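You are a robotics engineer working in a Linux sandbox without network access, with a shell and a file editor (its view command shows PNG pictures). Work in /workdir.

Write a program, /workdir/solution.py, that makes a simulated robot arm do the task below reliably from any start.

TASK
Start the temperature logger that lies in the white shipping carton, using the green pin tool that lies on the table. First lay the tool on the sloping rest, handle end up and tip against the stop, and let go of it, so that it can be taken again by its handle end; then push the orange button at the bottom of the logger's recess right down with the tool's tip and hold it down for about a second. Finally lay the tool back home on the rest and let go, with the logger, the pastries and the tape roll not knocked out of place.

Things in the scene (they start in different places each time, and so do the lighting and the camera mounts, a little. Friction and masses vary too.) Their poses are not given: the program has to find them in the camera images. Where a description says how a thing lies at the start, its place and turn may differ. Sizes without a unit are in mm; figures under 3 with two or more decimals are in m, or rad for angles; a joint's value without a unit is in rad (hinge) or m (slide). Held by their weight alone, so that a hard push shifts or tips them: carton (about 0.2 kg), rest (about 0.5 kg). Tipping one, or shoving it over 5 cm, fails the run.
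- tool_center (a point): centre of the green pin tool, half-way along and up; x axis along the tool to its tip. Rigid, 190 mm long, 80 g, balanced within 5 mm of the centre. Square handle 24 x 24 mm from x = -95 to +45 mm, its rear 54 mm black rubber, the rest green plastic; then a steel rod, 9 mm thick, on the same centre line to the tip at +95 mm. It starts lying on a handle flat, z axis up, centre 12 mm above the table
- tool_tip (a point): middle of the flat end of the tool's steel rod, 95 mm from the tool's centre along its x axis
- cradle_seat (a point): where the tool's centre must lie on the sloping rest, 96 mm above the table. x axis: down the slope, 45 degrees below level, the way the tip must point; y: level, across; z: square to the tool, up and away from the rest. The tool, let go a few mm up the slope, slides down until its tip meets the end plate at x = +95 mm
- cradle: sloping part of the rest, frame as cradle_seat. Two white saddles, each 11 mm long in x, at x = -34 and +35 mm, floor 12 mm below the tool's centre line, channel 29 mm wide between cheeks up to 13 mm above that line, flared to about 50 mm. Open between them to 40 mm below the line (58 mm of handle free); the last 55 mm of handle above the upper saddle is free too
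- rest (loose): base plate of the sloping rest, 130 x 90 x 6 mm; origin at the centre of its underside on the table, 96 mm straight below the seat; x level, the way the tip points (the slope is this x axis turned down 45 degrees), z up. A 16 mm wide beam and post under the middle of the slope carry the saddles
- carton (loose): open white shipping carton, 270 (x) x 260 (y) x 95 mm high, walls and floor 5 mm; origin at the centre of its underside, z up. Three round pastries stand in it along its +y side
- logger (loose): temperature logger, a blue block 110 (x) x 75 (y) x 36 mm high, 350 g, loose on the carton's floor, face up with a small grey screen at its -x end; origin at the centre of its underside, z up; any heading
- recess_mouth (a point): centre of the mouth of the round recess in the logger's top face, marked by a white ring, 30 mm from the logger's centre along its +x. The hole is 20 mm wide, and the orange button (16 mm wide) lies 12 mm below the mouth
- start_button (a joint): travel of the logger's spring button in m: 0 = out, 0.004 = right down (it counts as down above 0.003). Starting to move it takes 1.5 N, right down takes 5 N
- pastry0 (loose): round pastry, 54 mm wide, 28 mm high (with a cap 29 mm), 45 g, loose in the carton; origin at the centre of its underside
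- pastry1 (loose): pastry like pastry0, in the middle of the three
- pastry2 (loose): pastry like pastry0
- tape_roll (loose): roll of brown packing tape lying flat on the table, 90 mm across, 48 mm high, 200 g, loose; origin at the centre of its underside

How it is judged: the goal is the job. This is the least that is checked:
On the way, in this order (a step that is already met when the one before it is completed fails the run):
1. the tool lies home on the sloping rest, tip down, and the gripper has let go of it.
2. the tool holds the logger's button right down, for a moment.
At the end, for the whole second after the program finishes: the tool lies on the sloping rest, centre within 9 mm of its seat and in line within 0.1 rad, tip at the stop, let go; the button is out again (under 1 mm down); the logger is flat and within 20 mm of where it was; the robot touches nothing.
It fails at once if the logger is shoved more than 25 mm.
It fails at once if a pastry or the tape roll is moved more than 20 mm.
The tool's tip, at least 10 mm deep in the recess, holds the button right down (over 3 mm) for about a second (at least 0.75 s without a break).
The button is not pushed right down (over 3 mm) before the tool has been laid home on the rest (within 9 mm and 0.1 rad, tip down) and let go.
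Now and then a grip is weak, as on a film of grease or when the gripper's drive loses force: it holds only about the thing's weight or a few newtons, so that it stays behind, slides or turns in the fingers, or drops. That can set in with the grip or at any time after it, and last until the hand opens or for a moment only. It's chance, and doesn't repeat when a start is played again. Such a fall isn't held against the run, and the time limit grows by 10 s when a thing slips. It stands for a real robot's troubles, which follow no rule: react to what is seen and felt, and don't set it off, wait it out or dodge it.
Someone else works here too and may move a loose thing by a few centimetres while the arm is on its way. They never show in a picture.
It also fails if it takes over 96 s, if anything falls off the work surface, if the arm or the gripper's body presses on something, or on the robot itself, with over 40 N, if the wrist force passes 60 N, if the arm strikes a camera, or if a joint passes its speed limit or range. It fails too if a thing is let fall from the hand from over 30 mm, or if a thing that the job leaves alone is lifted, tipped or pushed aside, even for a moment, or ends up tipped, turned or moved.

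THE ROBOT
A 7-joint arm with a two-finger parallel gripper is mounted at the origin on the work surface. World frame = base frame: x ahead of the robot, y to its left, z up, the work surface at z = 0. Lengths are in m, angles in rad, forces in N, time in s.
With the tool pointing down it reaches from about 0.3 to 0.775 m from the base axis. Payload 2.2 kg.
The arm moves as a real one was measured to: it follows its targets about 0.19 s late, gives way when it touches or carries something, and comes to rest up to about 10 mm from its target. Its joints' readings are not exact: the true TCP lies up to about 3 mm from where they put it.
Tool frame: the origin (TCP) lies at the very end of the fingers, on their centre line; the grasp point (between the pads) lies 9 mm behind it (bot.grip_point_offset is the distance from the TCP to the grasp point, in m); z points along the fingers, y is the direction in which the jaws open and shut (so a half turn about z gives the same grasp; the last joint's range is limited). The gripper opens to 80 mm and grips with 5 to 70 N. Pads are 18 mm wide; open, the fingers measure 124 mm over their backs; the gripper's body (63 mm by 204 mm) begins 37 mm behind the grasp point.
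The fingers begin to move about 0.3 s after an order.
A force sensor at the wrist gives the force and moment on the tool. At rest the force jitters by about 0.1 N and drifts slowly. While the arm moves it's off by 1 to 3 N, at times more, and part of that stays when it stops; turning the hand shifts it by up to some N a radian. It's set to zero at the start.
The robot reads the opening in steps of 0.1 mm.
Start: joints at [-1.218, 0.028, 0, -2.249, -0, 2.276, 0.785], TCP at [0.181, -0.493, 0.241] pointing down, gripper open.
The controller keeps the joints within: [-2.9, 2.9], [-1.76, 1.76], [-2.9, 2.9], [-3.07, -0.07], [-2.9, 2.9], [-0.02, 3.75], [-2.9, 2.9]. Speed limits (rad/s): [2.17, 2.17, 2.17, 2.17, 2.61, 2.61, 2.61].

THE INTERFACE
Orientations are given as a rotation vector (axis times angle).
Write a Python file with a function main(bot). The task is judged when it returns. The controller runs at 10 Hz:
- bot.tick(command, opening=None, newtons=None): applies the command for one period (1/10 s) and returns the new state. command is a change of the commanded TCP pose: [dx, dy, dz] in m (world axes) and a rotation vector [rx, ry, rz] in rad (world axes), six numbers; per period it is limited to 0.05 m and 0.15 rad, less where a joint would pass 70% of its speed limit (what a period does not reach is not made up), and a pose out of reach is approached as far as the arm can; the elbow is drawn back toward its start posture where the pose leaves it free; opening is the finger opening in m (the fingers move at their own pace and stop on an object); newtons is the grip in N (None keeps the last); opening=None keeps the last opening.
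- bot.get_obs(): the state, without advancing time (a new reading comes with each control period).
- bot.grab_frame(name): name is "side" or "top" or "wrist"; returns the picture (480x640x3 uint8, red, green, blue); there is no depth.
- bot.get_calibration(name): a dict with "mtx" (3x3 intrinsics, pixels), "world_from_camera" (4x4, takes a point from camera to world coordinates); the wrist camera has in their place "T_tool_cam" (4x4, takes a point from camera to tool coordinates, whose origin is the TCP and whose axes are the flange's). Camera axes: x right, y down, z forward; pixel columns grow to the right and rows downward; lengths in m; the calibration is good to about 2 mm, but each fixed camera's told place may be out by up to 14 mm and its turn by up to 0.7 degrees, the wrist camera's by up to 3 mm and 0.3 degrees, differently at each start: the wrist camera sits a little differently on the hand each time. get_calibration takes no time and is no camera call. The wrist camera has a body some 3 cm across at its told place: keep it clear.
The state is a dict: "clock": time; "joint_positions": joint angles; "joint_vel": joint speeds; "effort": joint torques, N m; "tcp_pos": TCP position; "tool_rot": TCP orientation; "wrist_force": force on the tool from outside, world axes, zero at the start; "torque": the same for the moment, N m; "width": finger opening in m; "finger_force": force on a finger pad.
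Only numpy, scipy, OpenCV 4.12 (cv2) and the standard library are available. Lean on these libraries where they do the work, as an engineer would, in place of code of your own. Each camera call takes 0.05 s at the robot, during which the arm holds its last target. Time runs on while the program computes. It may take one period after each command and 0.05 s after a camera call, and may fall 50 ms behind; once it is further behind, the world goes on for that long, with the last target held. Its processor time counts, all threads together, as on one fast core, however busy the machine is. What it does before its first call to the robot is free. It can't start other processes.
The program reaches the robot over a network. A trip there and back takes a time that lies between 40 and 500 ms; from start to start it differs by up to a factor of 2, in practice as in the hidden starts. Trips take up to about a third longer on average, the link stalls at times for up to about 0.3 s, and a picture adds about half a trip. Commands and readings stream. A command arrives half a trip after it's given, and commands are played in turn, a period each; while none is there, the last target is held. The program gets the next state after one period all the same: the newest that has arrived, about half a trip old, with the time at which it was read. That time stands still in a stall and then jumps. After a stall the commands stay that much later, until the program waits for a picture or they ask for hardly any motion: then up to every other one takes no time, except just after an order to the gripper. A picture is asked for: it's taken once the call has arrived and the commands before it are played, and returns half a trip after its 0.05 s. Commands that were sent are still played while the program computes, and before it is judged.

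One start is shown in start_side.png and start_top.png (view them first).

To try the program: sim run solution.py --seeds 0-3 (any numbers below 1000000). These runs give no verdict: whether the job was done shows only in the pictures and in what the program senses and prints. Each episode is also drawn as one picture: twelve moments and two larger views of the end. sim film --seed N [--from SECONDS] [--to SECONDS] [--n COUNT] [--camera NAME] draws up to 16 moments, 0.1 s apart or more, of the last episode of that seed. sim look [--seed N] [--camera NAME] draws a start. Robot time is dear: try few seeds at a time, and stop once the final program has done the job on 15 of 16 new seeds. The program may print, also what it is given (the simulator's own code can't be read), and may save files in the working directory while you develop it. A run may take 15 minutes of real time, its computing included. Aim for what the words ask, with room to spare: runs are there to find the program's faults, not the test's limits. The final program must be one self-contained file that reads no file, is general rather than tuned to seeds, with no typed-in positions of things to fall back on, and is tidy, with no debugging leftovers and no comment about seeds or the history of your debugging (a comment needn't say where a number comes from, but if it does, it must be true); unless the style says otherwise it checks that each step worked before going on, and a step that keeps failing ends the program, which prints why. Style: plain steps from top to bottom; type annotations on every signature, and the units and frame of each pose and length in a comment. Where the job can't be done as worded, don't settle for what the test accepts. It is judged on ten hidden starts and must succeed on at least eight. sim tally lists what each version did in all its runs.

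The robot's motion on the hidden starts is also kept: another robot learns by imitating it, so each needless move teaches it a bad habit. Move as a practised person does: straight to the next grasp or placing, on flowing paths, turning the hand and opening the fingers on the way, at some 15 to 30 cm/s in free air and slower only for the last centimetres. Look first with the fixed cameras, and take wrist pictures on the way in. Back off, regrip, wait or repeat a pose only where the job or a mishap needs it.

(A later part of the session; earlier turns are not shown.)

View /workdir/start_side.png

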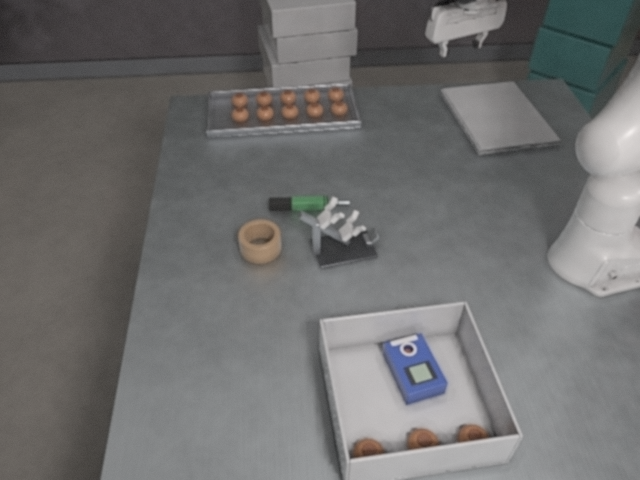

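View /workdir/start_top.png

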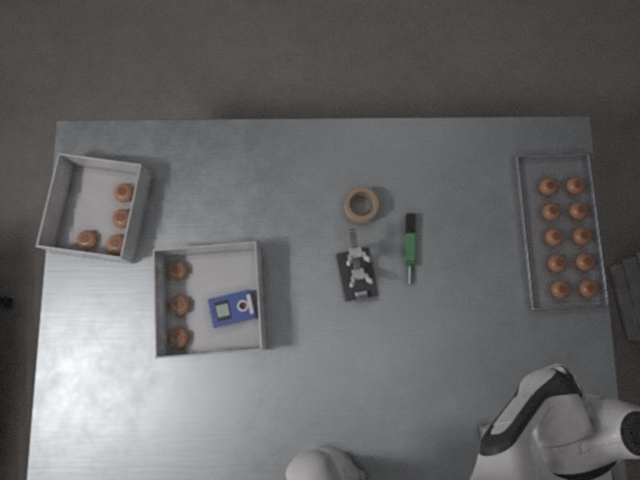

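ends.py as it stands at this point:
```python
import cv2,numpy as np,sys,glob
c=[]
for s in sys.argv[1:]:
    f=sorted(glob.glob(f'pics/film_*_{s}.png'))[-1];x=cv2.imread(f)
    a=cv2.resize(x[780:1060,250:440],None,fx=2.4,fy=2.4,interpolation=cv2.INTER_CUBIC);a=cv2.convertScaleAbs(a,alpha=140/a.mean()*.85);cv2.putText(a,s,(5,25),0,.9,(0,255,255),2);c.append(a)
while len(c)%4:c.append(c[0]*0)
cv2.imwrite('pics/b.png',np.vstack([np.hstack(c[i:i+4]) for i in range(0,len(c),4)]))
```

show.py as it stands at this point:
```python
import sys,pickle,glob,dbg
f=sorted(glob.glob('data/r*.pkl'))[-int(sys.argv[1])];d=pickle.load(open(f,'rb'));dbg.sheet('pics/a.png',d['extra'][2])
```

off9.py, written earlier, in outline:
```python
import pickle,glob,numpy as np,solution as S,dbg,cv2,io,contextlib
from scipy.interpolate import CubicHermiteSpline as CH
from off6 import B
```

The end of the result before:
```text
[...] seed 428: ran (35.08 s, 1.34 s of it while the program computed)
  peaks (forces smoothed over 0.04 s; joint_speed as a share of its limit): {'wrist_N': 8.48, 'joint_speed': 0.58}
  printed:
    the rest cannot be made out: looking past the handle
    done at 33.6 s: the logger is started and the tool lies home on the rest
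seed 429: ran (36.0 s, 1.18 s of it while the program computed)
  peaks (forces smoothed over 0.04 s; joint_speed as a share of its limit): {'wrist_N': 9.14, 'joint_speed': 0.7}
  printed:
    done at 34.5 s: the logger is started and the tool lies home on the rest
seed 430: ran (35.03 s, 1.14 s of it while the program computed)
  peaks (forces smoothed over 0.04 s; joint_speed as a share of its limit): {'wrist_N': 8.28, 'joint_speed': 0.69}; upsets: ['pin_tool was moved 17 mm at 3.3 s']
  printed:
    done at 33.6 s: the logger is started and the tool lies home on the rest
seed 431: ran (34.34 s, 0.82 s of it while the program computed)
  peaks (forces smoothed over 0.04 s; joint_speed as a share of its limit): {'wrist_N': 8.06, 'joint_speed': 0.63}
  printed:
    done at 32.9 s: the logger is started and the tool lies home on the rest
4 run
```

```bash
cd /workdir && sim run solution.py --seeds 432-435 | grep -v drawn; python ends.py 428 429 430 431 432 433 434 435
```

View /workdir/pics/b.png

```text
seed 432: ran (33.9 s, 0.82 s of it while the program computed)
  peaks (forces smoothed over 0.04 s; joint_speed as a share of its limit): {'wrist_N': 8.44, 'joint_speed': 0.55}
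  printed:
    done at 32.5 s: the logger is started and the tool lies home on the rest
seed 433: ran (67.03 s, 1.69 s of it while the program computed)
  peaks (forces smoothed over 0.04 s; joint_speed as a share of its limit): {'wrist_N': 9.09, 'joint_speed': 0.61}
  printed:
    mishap at 21.2 s: the tool has shifted in the fingers
    done at 65.6 s: the logger is started and the tool lies home on the rest
seed 434: ran (35.03 s, 1.1 s of it while the program computed)
  peaks (forces smoothed over 0.04 s; joint_speed as a share of its limit): {'wrist_N': 7.95, 'joint_speed': 0.57}
  printed:
    done at 33.6 s: the logger is started and the tool lies home on the rest
seed 435: ran (63.02 s, 1.92 s of it while the program computed)
  peaks (forces smoothed over 0.04 s; joint_speed as a share of its limit): {'wrist_N': 9.16, 'joint_speed': 0.54}
  printed:
    mishap at 21.5 s: the tool has shifted in the fingers
    done at 61.4 s: the logger is started and the tool lies home on the rest
4 run
```

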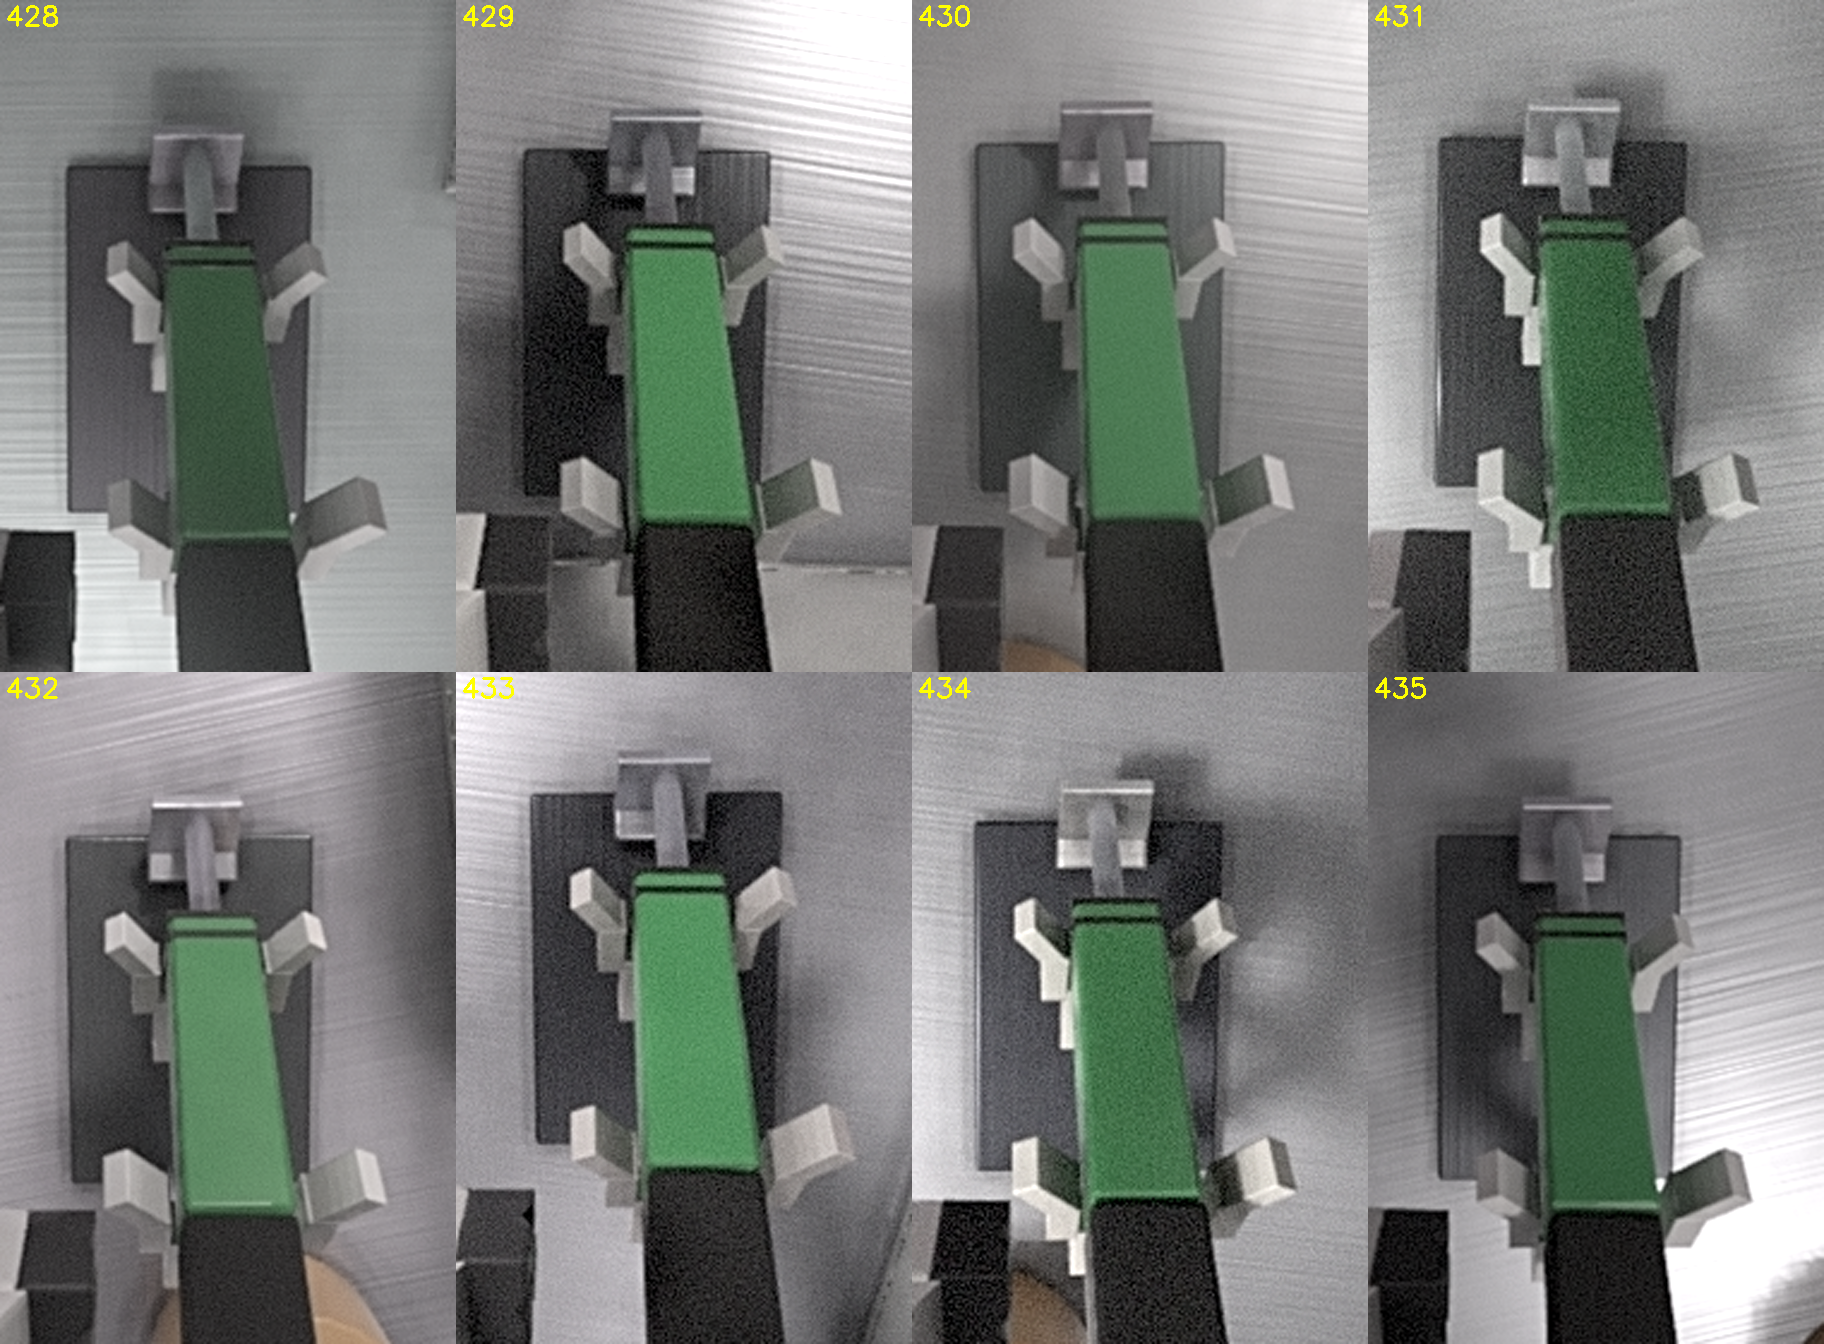

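```bash
cd /workdir && sim film --seed 433 --from 17 --to 22.5 --n 12 --camera wrist; sim film --seed 435 --from 17 --to 22.5 --n 12 --camera wrist; python - <<'E'
import cv2,glob,numpy as np
cv2.imwrite('pics/a.png',np.vstack([cv2.imread(sorted(glob.glob(f'pics/part_*_{s}.png'))[-1]) for s in(433,435)]))
E
```

View /workdir/pics/a.png

```text
picture: /workdir/pics/part_11_433.png
picture: /workdir/pics/part_12_435.png
```

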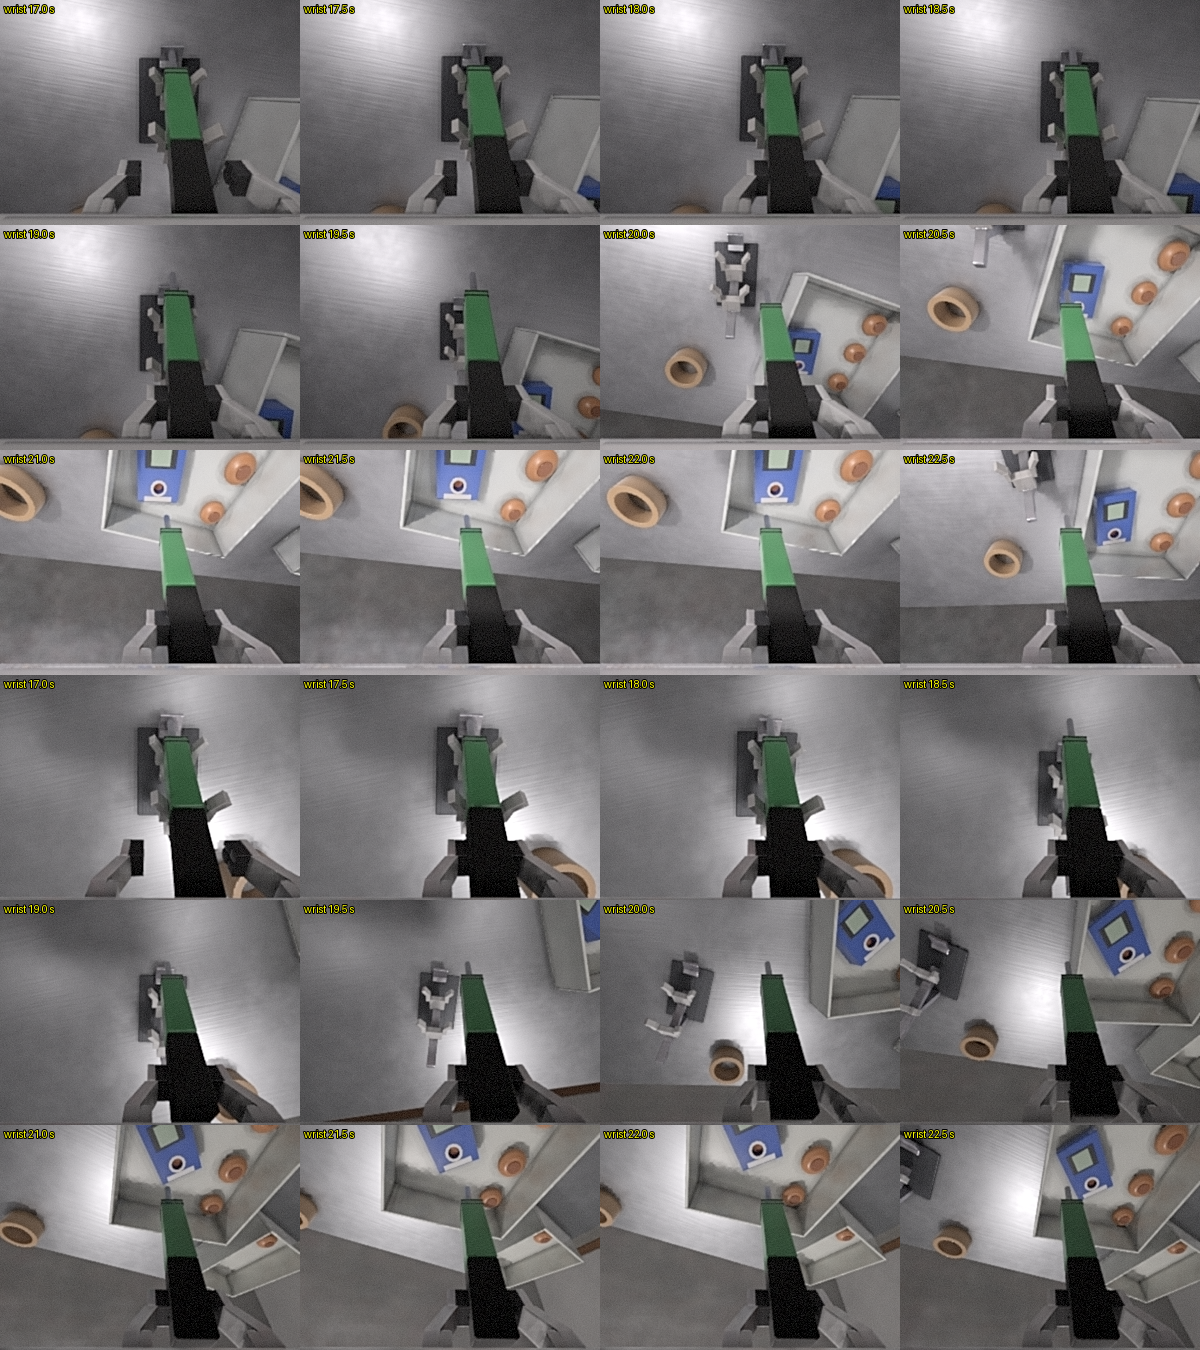

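```bash
cd /workdir && sim run solution.py --seeds 436-439 | grep -v drawn
```

```text
seed 436: ran (42.98 s, 2.0 s of it while the program computed)
  peaks (forces smoothed over 0.04 s; joint_speed as a share of its limit): {'wrist_N': 8.4, 'joint_speed': 0.64}
  printed:
    mishap at 34.4 s: the rest cannot be made out
    mishap at 38.1 s: the rest cannot be made out
    mishap at 41.5 s: the rest cannot be made out
    giving up after 3 tries: the rest cannot be made out
seed 437: ran (36.31 s, 1.22 s of it while the program computed)
  peaks (forces smoothed over 0.04 s; joint_speed as a share of its limit): {'wrist_N': 10.45, 'joint_speed': 0.69}; upsets: ['pin_tool was moved 27 mm at 2.9 s']
  printed:
    done at 34.9 s: the logger is started and the tool lies home on the rest
seed 438: ran (49.15 s, 2.93 s of it while the program computed)
  peaks (forces smoothed over 0.04 s; joint_speed as a share of its limit): {'wrist_N': 8.06, 'joint_speed': 0.59}
  printed:
    mishap at 8.8 s: the fingers missed the handle
    mishap at 16.2 s: the fingers missed the handle
    done at 47.7 s: the logger is started and the tool lies home on the rest
seed 439: ran (34.56 s, 0.89 s of it while the program computed)
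  peaks (forces smoothed over 0.04 s; joint_speed as a share of its limit): {'wrist_N': 8.66, 'joint_speed': 0.54}; upsets: ['pin_tool was moved 21 mm at 2.1 s']
  printed:
    done at 33.1 s: the logger is started and the tool lies home on the rest
4 run
```

```bash
cd /workdir && cp pics/film_*_436.png pics/a.png; sim film --seed 438 --from 3 --to 18 --n 16 --camera wrist
```

View /workdir/pics/a.png

View /workdir/pics/part_13_438.png

```text
picture: /workdir/pics/part_13_438.png
```

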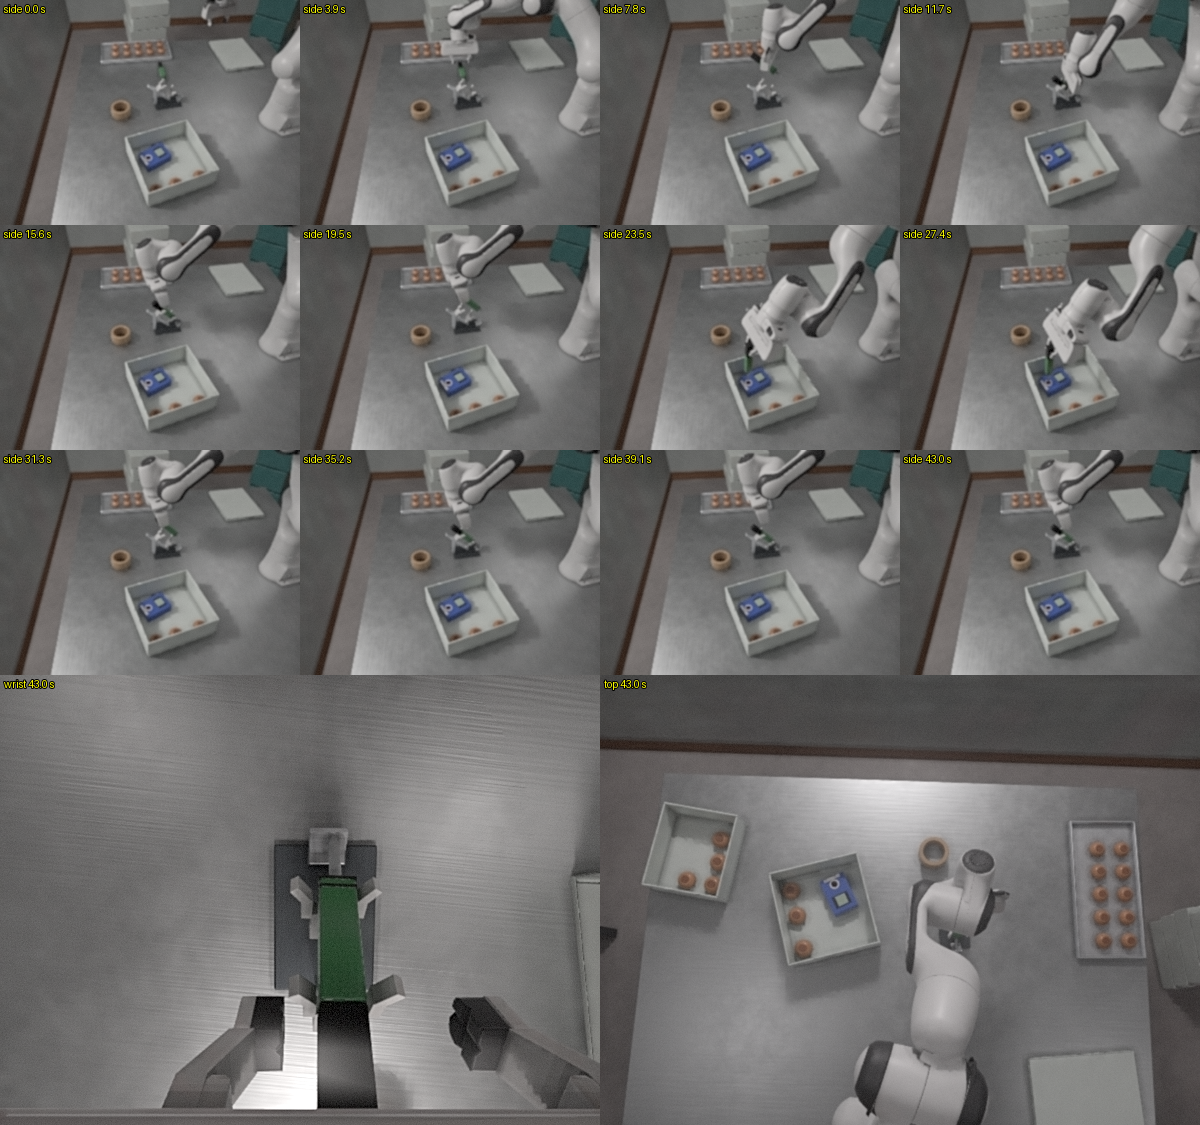

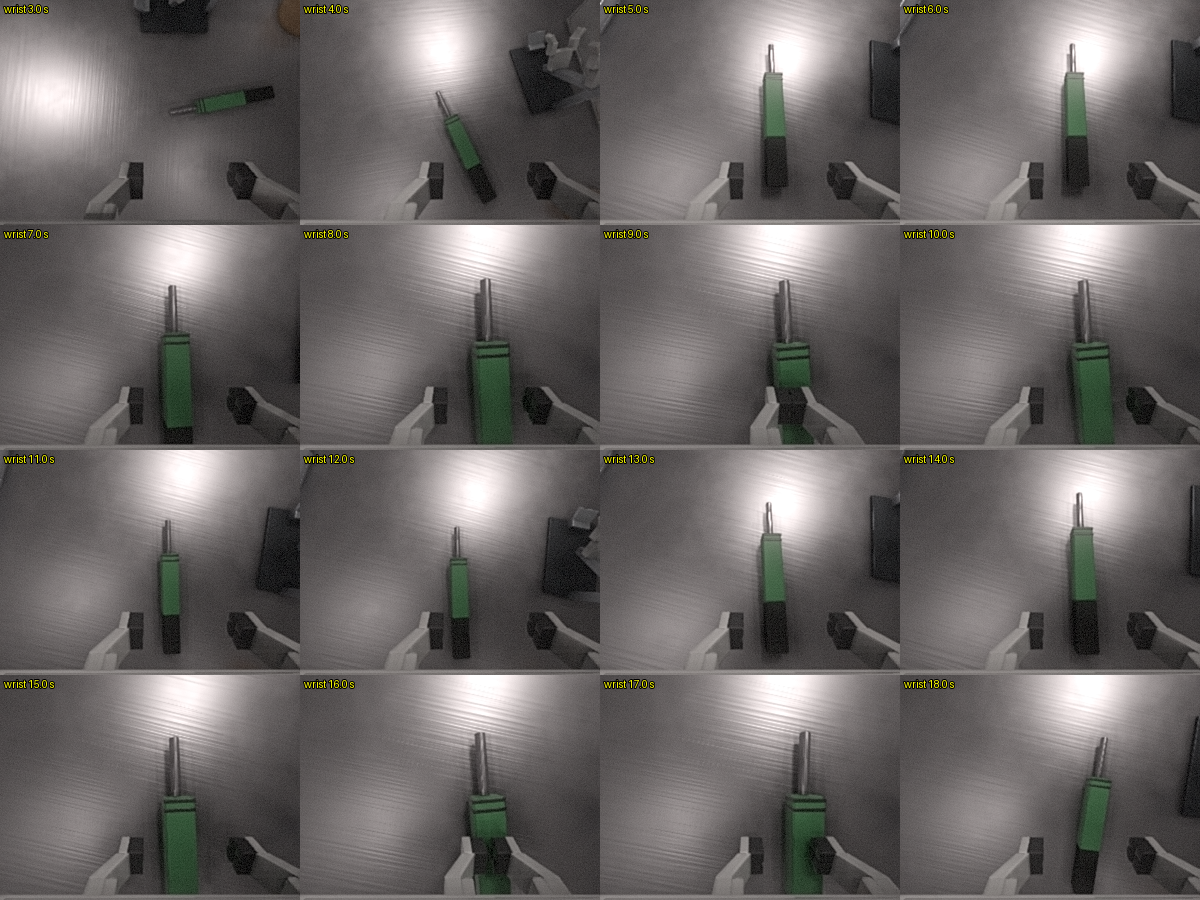

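```bash
cd /workdir && cp solution.py v8.py; echo '# g' >> dev.py; sim run dev.py --seeds 436,438 > o.txt; grep -v -e held -e ' open ' -e 'fit ring' o.txt | cut -c1-135 | grep -v -E 'sup 0\.[0-2]' | head -90; python show.py 2; cp pics/a.png pics/b.png; python show.py 1
```

View /workdir/pics/b.png

```text
seed 436: ran (24.42 s, 1.53 s of it while the program computed)
  peaks (forces smoothed over 0.04 s; joint_speed as a share of its limit): {'wrist_N': 1.93, 'joint_speed': 0.64}
  printed:
    0.0 pick_up
    0.0 approach
       fit tool pos [ 480.9 -394.7    7.6] ypr [91.8  0.1  0. ] d [-1.   1.2 -4.4] [-2.4  0.1  0. ] sup 0.81
      5.7 close_on err [-0.1 -0.3  0.6] [ 0.2  0.3 -0.2] F [-0.2 -0.   1.5] w 0.023738000000000002 ff 49.9 q [-0.92  0.89  0.18 -1.55  
    5.7 carry_to_rest
    8.2 lay_on_rest
       fit tool pos [ 459.9 -156.8  169.1] ypr [-176.2   45.1   -0.9] d [-0.9 -1.8  1.7] [-0.1  0.6  0.2] sup 0.9
       fit rest pos [ 484.6 -165.    -3.6] ypr [-173.3   -0.8   -0. ] d [-2.5  1.3 -3.6] [ 1.7 -0.8 -0. ] sup 0.75
    8.6 lower_into_saddles
       seat offset [-7.9 -0.3  2.7]
    11.8 back_off
       fit rest pos [ 477.8 -172.9   -0.7] ypr [-173.7   -0.7   -0.9] d [-0.2 -0.  -0.7] [-0.4 -0.7 -0.9] sup 0.5
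      !! 15.8 back_off: the rest cannot be made out
    mishap at 15.8 s: the rest cannot be made out
    15.8 recover
    17.1 find_tool
       fit tool pos [ 478.6 -164.8   11.4] ypr [-166.1   -0.     0. ] d [ 1.1 -2.5 -0.6] [ 1.4 -0.   0. ] sup 0.41
       fit tool pos [ 481.4 -173.1   91.2] ypr [-172.5   44.     0.9] d [5.7 7.5 3.3] [ 0.6 -0.2  0.4] sup 0.81
    17.6 back_off
       fit rest pos [ 477.5 -173.2   -1.1] ypr [-173.3   -0.4   -0.2] d [ 0.2  0.3 -1.1] [ 0.  -0.4 -0.2] sup 0.35
      !! 19.4 back_off: the rest cannot be made out
      !! 19.4 recover: the rest cannot be made out
    mishap at 19.4 s: the rest cannot be made out
    19.4 recover
    20.7 find_tool
       fit tool pos [ 480.  -166.    11.5] ypr [-167.3   -0.     0. ] d [ 0.7 -2.7 -0.5] [ 0.8 -0.   0. ] sup 0.4
       fit tool pos [ 481.2 -173.2   90.3] ypr [-172.8   44.5    0.5] d [6.5 7.6 2.8] [0.4 0.3 0.2] sup 0.77
    21.1 back_off
       fit rest pos [ 478.1 -173.1   -1. ] ypr [-173.    -0.6   -0.4] d [-0.5  0.2 -1. ] [ 0.3 -0.6 -0.4] sup 0.48
       fit rest pos [ 492.7 -171.3   -2.5] ypr [-173.2   -0.     0.1] d [ 1.2  2.2 -2.5] [ 0.2 -0.   0.1] sup 0.3
      !! 22.8 back_off: the rest cannot be made out
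      !! 22.8 recover: the rest cannot be made out
    mishap at 22.8 s: the rest cannot be made out
    giving up after 3 tries: the rest cannot be made out
    /workdir/data/r1799224117.2.pkl
seed 438: ran (46.52 s, 2.03 s of it while the program computed)
  peaks (forces smoothed over 0.04 s; joint_speed as a share of its limit): {'wrist_N': 8.28, 'joint_speed': 0.66}
  printed:
    0.0 pick_up
    0.0 approach
       fit tool pos [ 558.2 -260.8   13.1] ypr [-165.4    0.     0.2] d [3.3 0.5 1.1] [-0.2  0.   0.2] sup 0.51
       fit tool pos [ 565.5 -262.8   32.3] ypr [-168.6   15.2   -1.9] d [-2.4  3.9 17.3] [-3.6 15.2 -1.9] sup 0.62
       fit tool pos [ 571.8 -264.    48.6] ypr [-170.1   22.2   -8.2] d [-0.9  2.3  5.5] [-4.8  5.  -6.7] sup 0.52
       fit tool pos [ 554.  -260.1    1.2] ypr [15.1  6.8 -8.6] d [ -3.8   6.1 -45. ] [  0.  -10.4  -8.6] sup 0.41
       fit tool pos [ 565.5 -262.9   32.4] ypr [-168.6   15.2   -1.6] d [  3.1  -0.5 -12.1] [-4.2 32.4 -2.9] sup 0.59
       fit tool pos [ 565.5 -262.7   32.4] ypr [-168.6   15.3   -2.8] d [ 41.   -5.6 -22.7] [ -4.1 -24.7  -0.1] sup 0.59
       fit tool pos [ 579.3 -259.6   42.4] ypr [-165.8  -29.1   -1.5] d [-19.8  -4.9 -27.5] [-0.9 11.  -2.2] sup 0.39
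      !! 8.6 close_on: the fingers missed the handle
      !! 8.6 pick_up: the fingers missed the handle
    mishap at 8.6 s: the fingers missed the handle
    8.6 recover
    10.6 find_tool
       fit tool pos [ 563.  -293.6   10.3] ypr [-150.6   -0.     0. ] d [ 0.5 -0.2 -1.7] [-0.2 -0.   0. ] sup 0.88
    11.2 pick_up
    11.2 approach
       fit tool pos [ 566.4 -290.3   10.7] ypr [-150.2    0.     0.1] d [-5.5 -0.1 -1.3] [-0.3  0.   0.1] sup 0.7
      17.2 close_on err [-1.6  0.6  1.2] [ 0.3 -0.  -0.3] F [0.8 0.6 0. ] w 0.023738000000000002 ff 49.8 q [-0.17  0.92 -0.26 -1.53 -0.
    17.2 carry_to_rest
    19.7 lay_on_rest
       fit tool pos [446.8 -87.1 172.2] ypr [-174.1   43.4    0.5] d [-2.1 -0.7  0.8] [ 0.1 -0.3  0.5] sup 0.85
       fit rest pos [468.6 -80.2  -1.1] ypr [-176.3   -0.1   -0.2] d [-0.7 -0.7 -1.1] [-1.3 -0.1 -0.2] sup 0.82
    20.0 lower_into_saddles
       seat offset [-6.5 -0.3  2.3]
    23.7 back_off
       fit rest pos [465.2 -86.6  -1. ] ypr [-176.7   -0.4    1.1] d [ 3.7  1.8 -1. ] [-0.4 -0.4  1.1] sup 0.91
       fit tool pos [464.6 -85.5  93.2] ypr [-175.1   44.7    2.3] d [ 2.   0.6 -0.4] [0.3 0.1 0.5] sup 0.88
    27.6 take_by_handle_end
      29.6 close_on err [-0.5  0.2 -1.9] [0.2 0.5 0.3] F [-0.8  0.5  1.7] w 0.023452 ff 49.9 q [-0.14  0.31  0.   -2.12 -0.1   2.18 -2.
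       fit tool pos [455.6 -86.7 112.9] ypr [-176.    44.4    2.4] d [-1.6 -0.2  0.8] [-0.4  0.1 -0. ] sup 0.78
    30.6 carry_to_logger
       fit tool pos [537.5 105.7 218.5] ypr [-168.    89.     0.6] d [ 2.4 -0.3 -1.3] [0.  0.2 0.1] sup 0.87
    34.1 press_button
       fit tool pos [539.1 110.9 148.8] ypr [117.   89.2 -74.1] d [ 0.4 -0.1 -0.5] [ 0.2 -0.1 -0.1] sup 0.78
    37.8 carry_to_rest
    40.5 lay_on_rest
       fit tool pos [442.4 -84.5 176.2] ypr [-176.2   43.2    1. ] d [-2.3  0.3  1.4] [-0.2  0.1  0. ] sup 0.82
       fit rest pos [465.7 -87.8   0.1] ypr [-176.7   -0.1    0.8] d [-0.4  1.2  0.1] [-0.  -0.1  0.8] sup 0.98
    40.8 lower_into_saddles
       seat offset [-9.6  1.   3.7]
    43.8 back_off
       fit rest pos [464.5 -86.6  -1. ] ypr [-176.9   -0.4    1. ] d [ 1.2 -0.1 -1. ] [-0.1 -0.4  1. ] sup 0.86
       fit tool pos [464.2 -86.9  94.2] ypr [-176.4   44.7    1.3] d [1.4 2.  0.2] [-0.4  0.1  0.2] sup 0.84
    done at 45.1 s: the logger is started and the tool lies home on the rest
    /workdir/data/r1799224137.1.pkl
seed 436 drawn, picture: /workdir/pics/film_105_436.png
seed 438 drawn, picture: /workdir/pics/film_105_438.png
2 run
```

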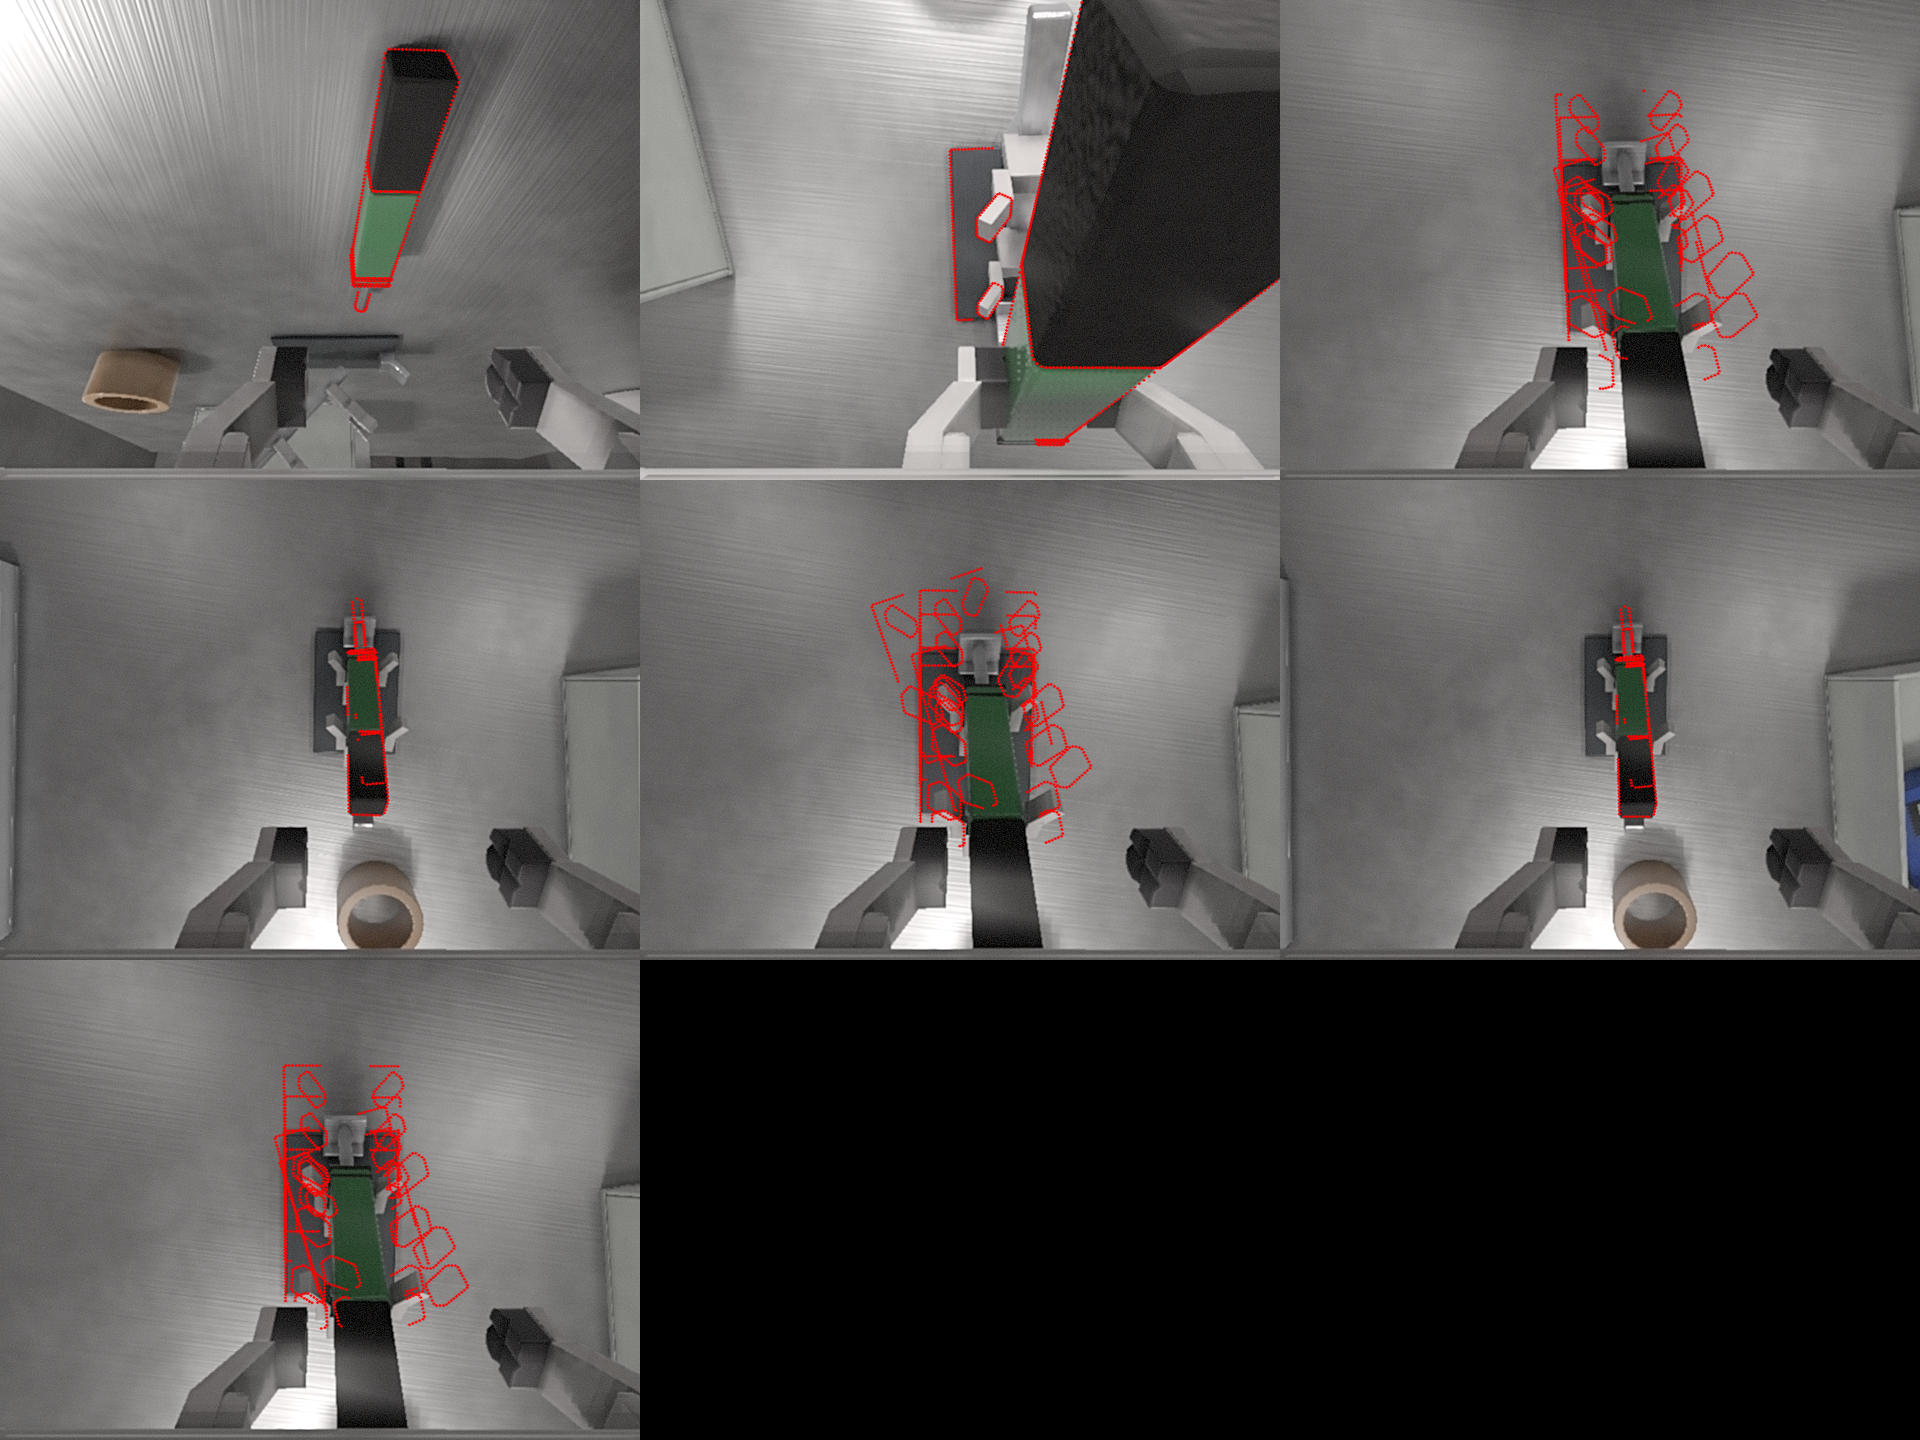

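```bash
cd /workdir && cat > off28.py <<'E'
import pickle,glob,numpy as np,solution as S,dbg,cv2
from off9 import view
np.set_printoptions(precision=1,suppress=True)
def crop(F,box):
    im,p=F;x,y,w,h=box;k=3;a=cv2.convertScaleAbs(cv2.resize(im[y:y+h,x:x+w,::-1],None,fx=k,fy=k,interpolation=cv2.INTER_CUBIC),alpha=1.4)
    for u in p:cv2.circle(a,tuple(np.round((u+.5-[x,y])*k).astype(int)),1,(0,0,255),-1)
    return a
d=pickle.load(open('data/r1799224117.2.pkl','rb'));a,v=view(d,d['pics'][3]);r=S.pose(.4778,-.1729,0,np.radians(-173.5));bl=a.fingers_in(v)+S.placed(r@S.SEAT,S.TOOL_BOXES);sp=(0.01, 0.01, 0.003, 0.1, 0.008, 0.008)
S.fit(v,S.REST_STAGES,r,sp,bl);F=[dbg.FITS[-1]]
rng=np.random.default_rng(0);R=[]
for k in range(25):
    T,s=dbg._fit(v,S.REST_STAGES,r@S.pose(*rng.uniform(-.004,.004,2),rng.uniform(-.008,.004),0,*rng.uniform(-.02,.02,2)),sp,bl);R.append((s,T))
R.sort(key=lambda e:-e[0]);S.fit(v,S.REST_STAGES[2:],R[0][1],sp,bl);F.append(dbg.FITS[-1]);print([round(s,2) for s,_ in R])
ims=[crop(f,(260,130,200,250)) for f in F]
d=pickle.load(open('data/r1799224137.1.pkl','rb'));a,v=view(d,d['pics'][1]);g=S.spot_tool(v,v.camera[:2,3],(.3,.3))
S.fit(v,S.TOOL_STAGES,g,(0.02, 0.02, 0.002, 0.1, 0.005, 0.005),a.fingers_in(v));ims.append(crop(dbg.FITS[-1],(300,70,150,350))[:1050])
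ims=[np.pad(i,((0,1050-len(i)),(0,0),(0,0))) for i in ims];cv2.imwrite('pics/b.png',np.hstack(ims))
E
python off28.py
```

View /workdir/pics/b.png

```text
   fit rest pos [ 477.8 -172.9   -0.9] ypr [-173.6   -0.7   -0.9] d [ 0.  -0.  -0.9] [-0.1 -0.7 -0.9] sup 0.51
   fit rest pos [ 480.7 -172.3   -2.4] ypr [-173.4   -0.8    1.1] d [-0.1  0.1  0.3] [0.  0.1 0. ] sup 0.82
[0.82, 0.82, 0.8, 0.73, 0.72, 0.69, 0.64, 0.54, 0.52, 0.52, 0.52, 0.51, 0.41, 0.41, 0.36, 0.35, 0.35, 0.34, 0.34, 0.34, 0.33, 0.32, 0.31, 0.3, 0.27]
   fit tool pos [ 558.2 -260.8   13.2] ypr [-165.4    0.     0.2] d [3.3 0.5 1.2] [-0.2  0.   0.2] sup 0.51
```

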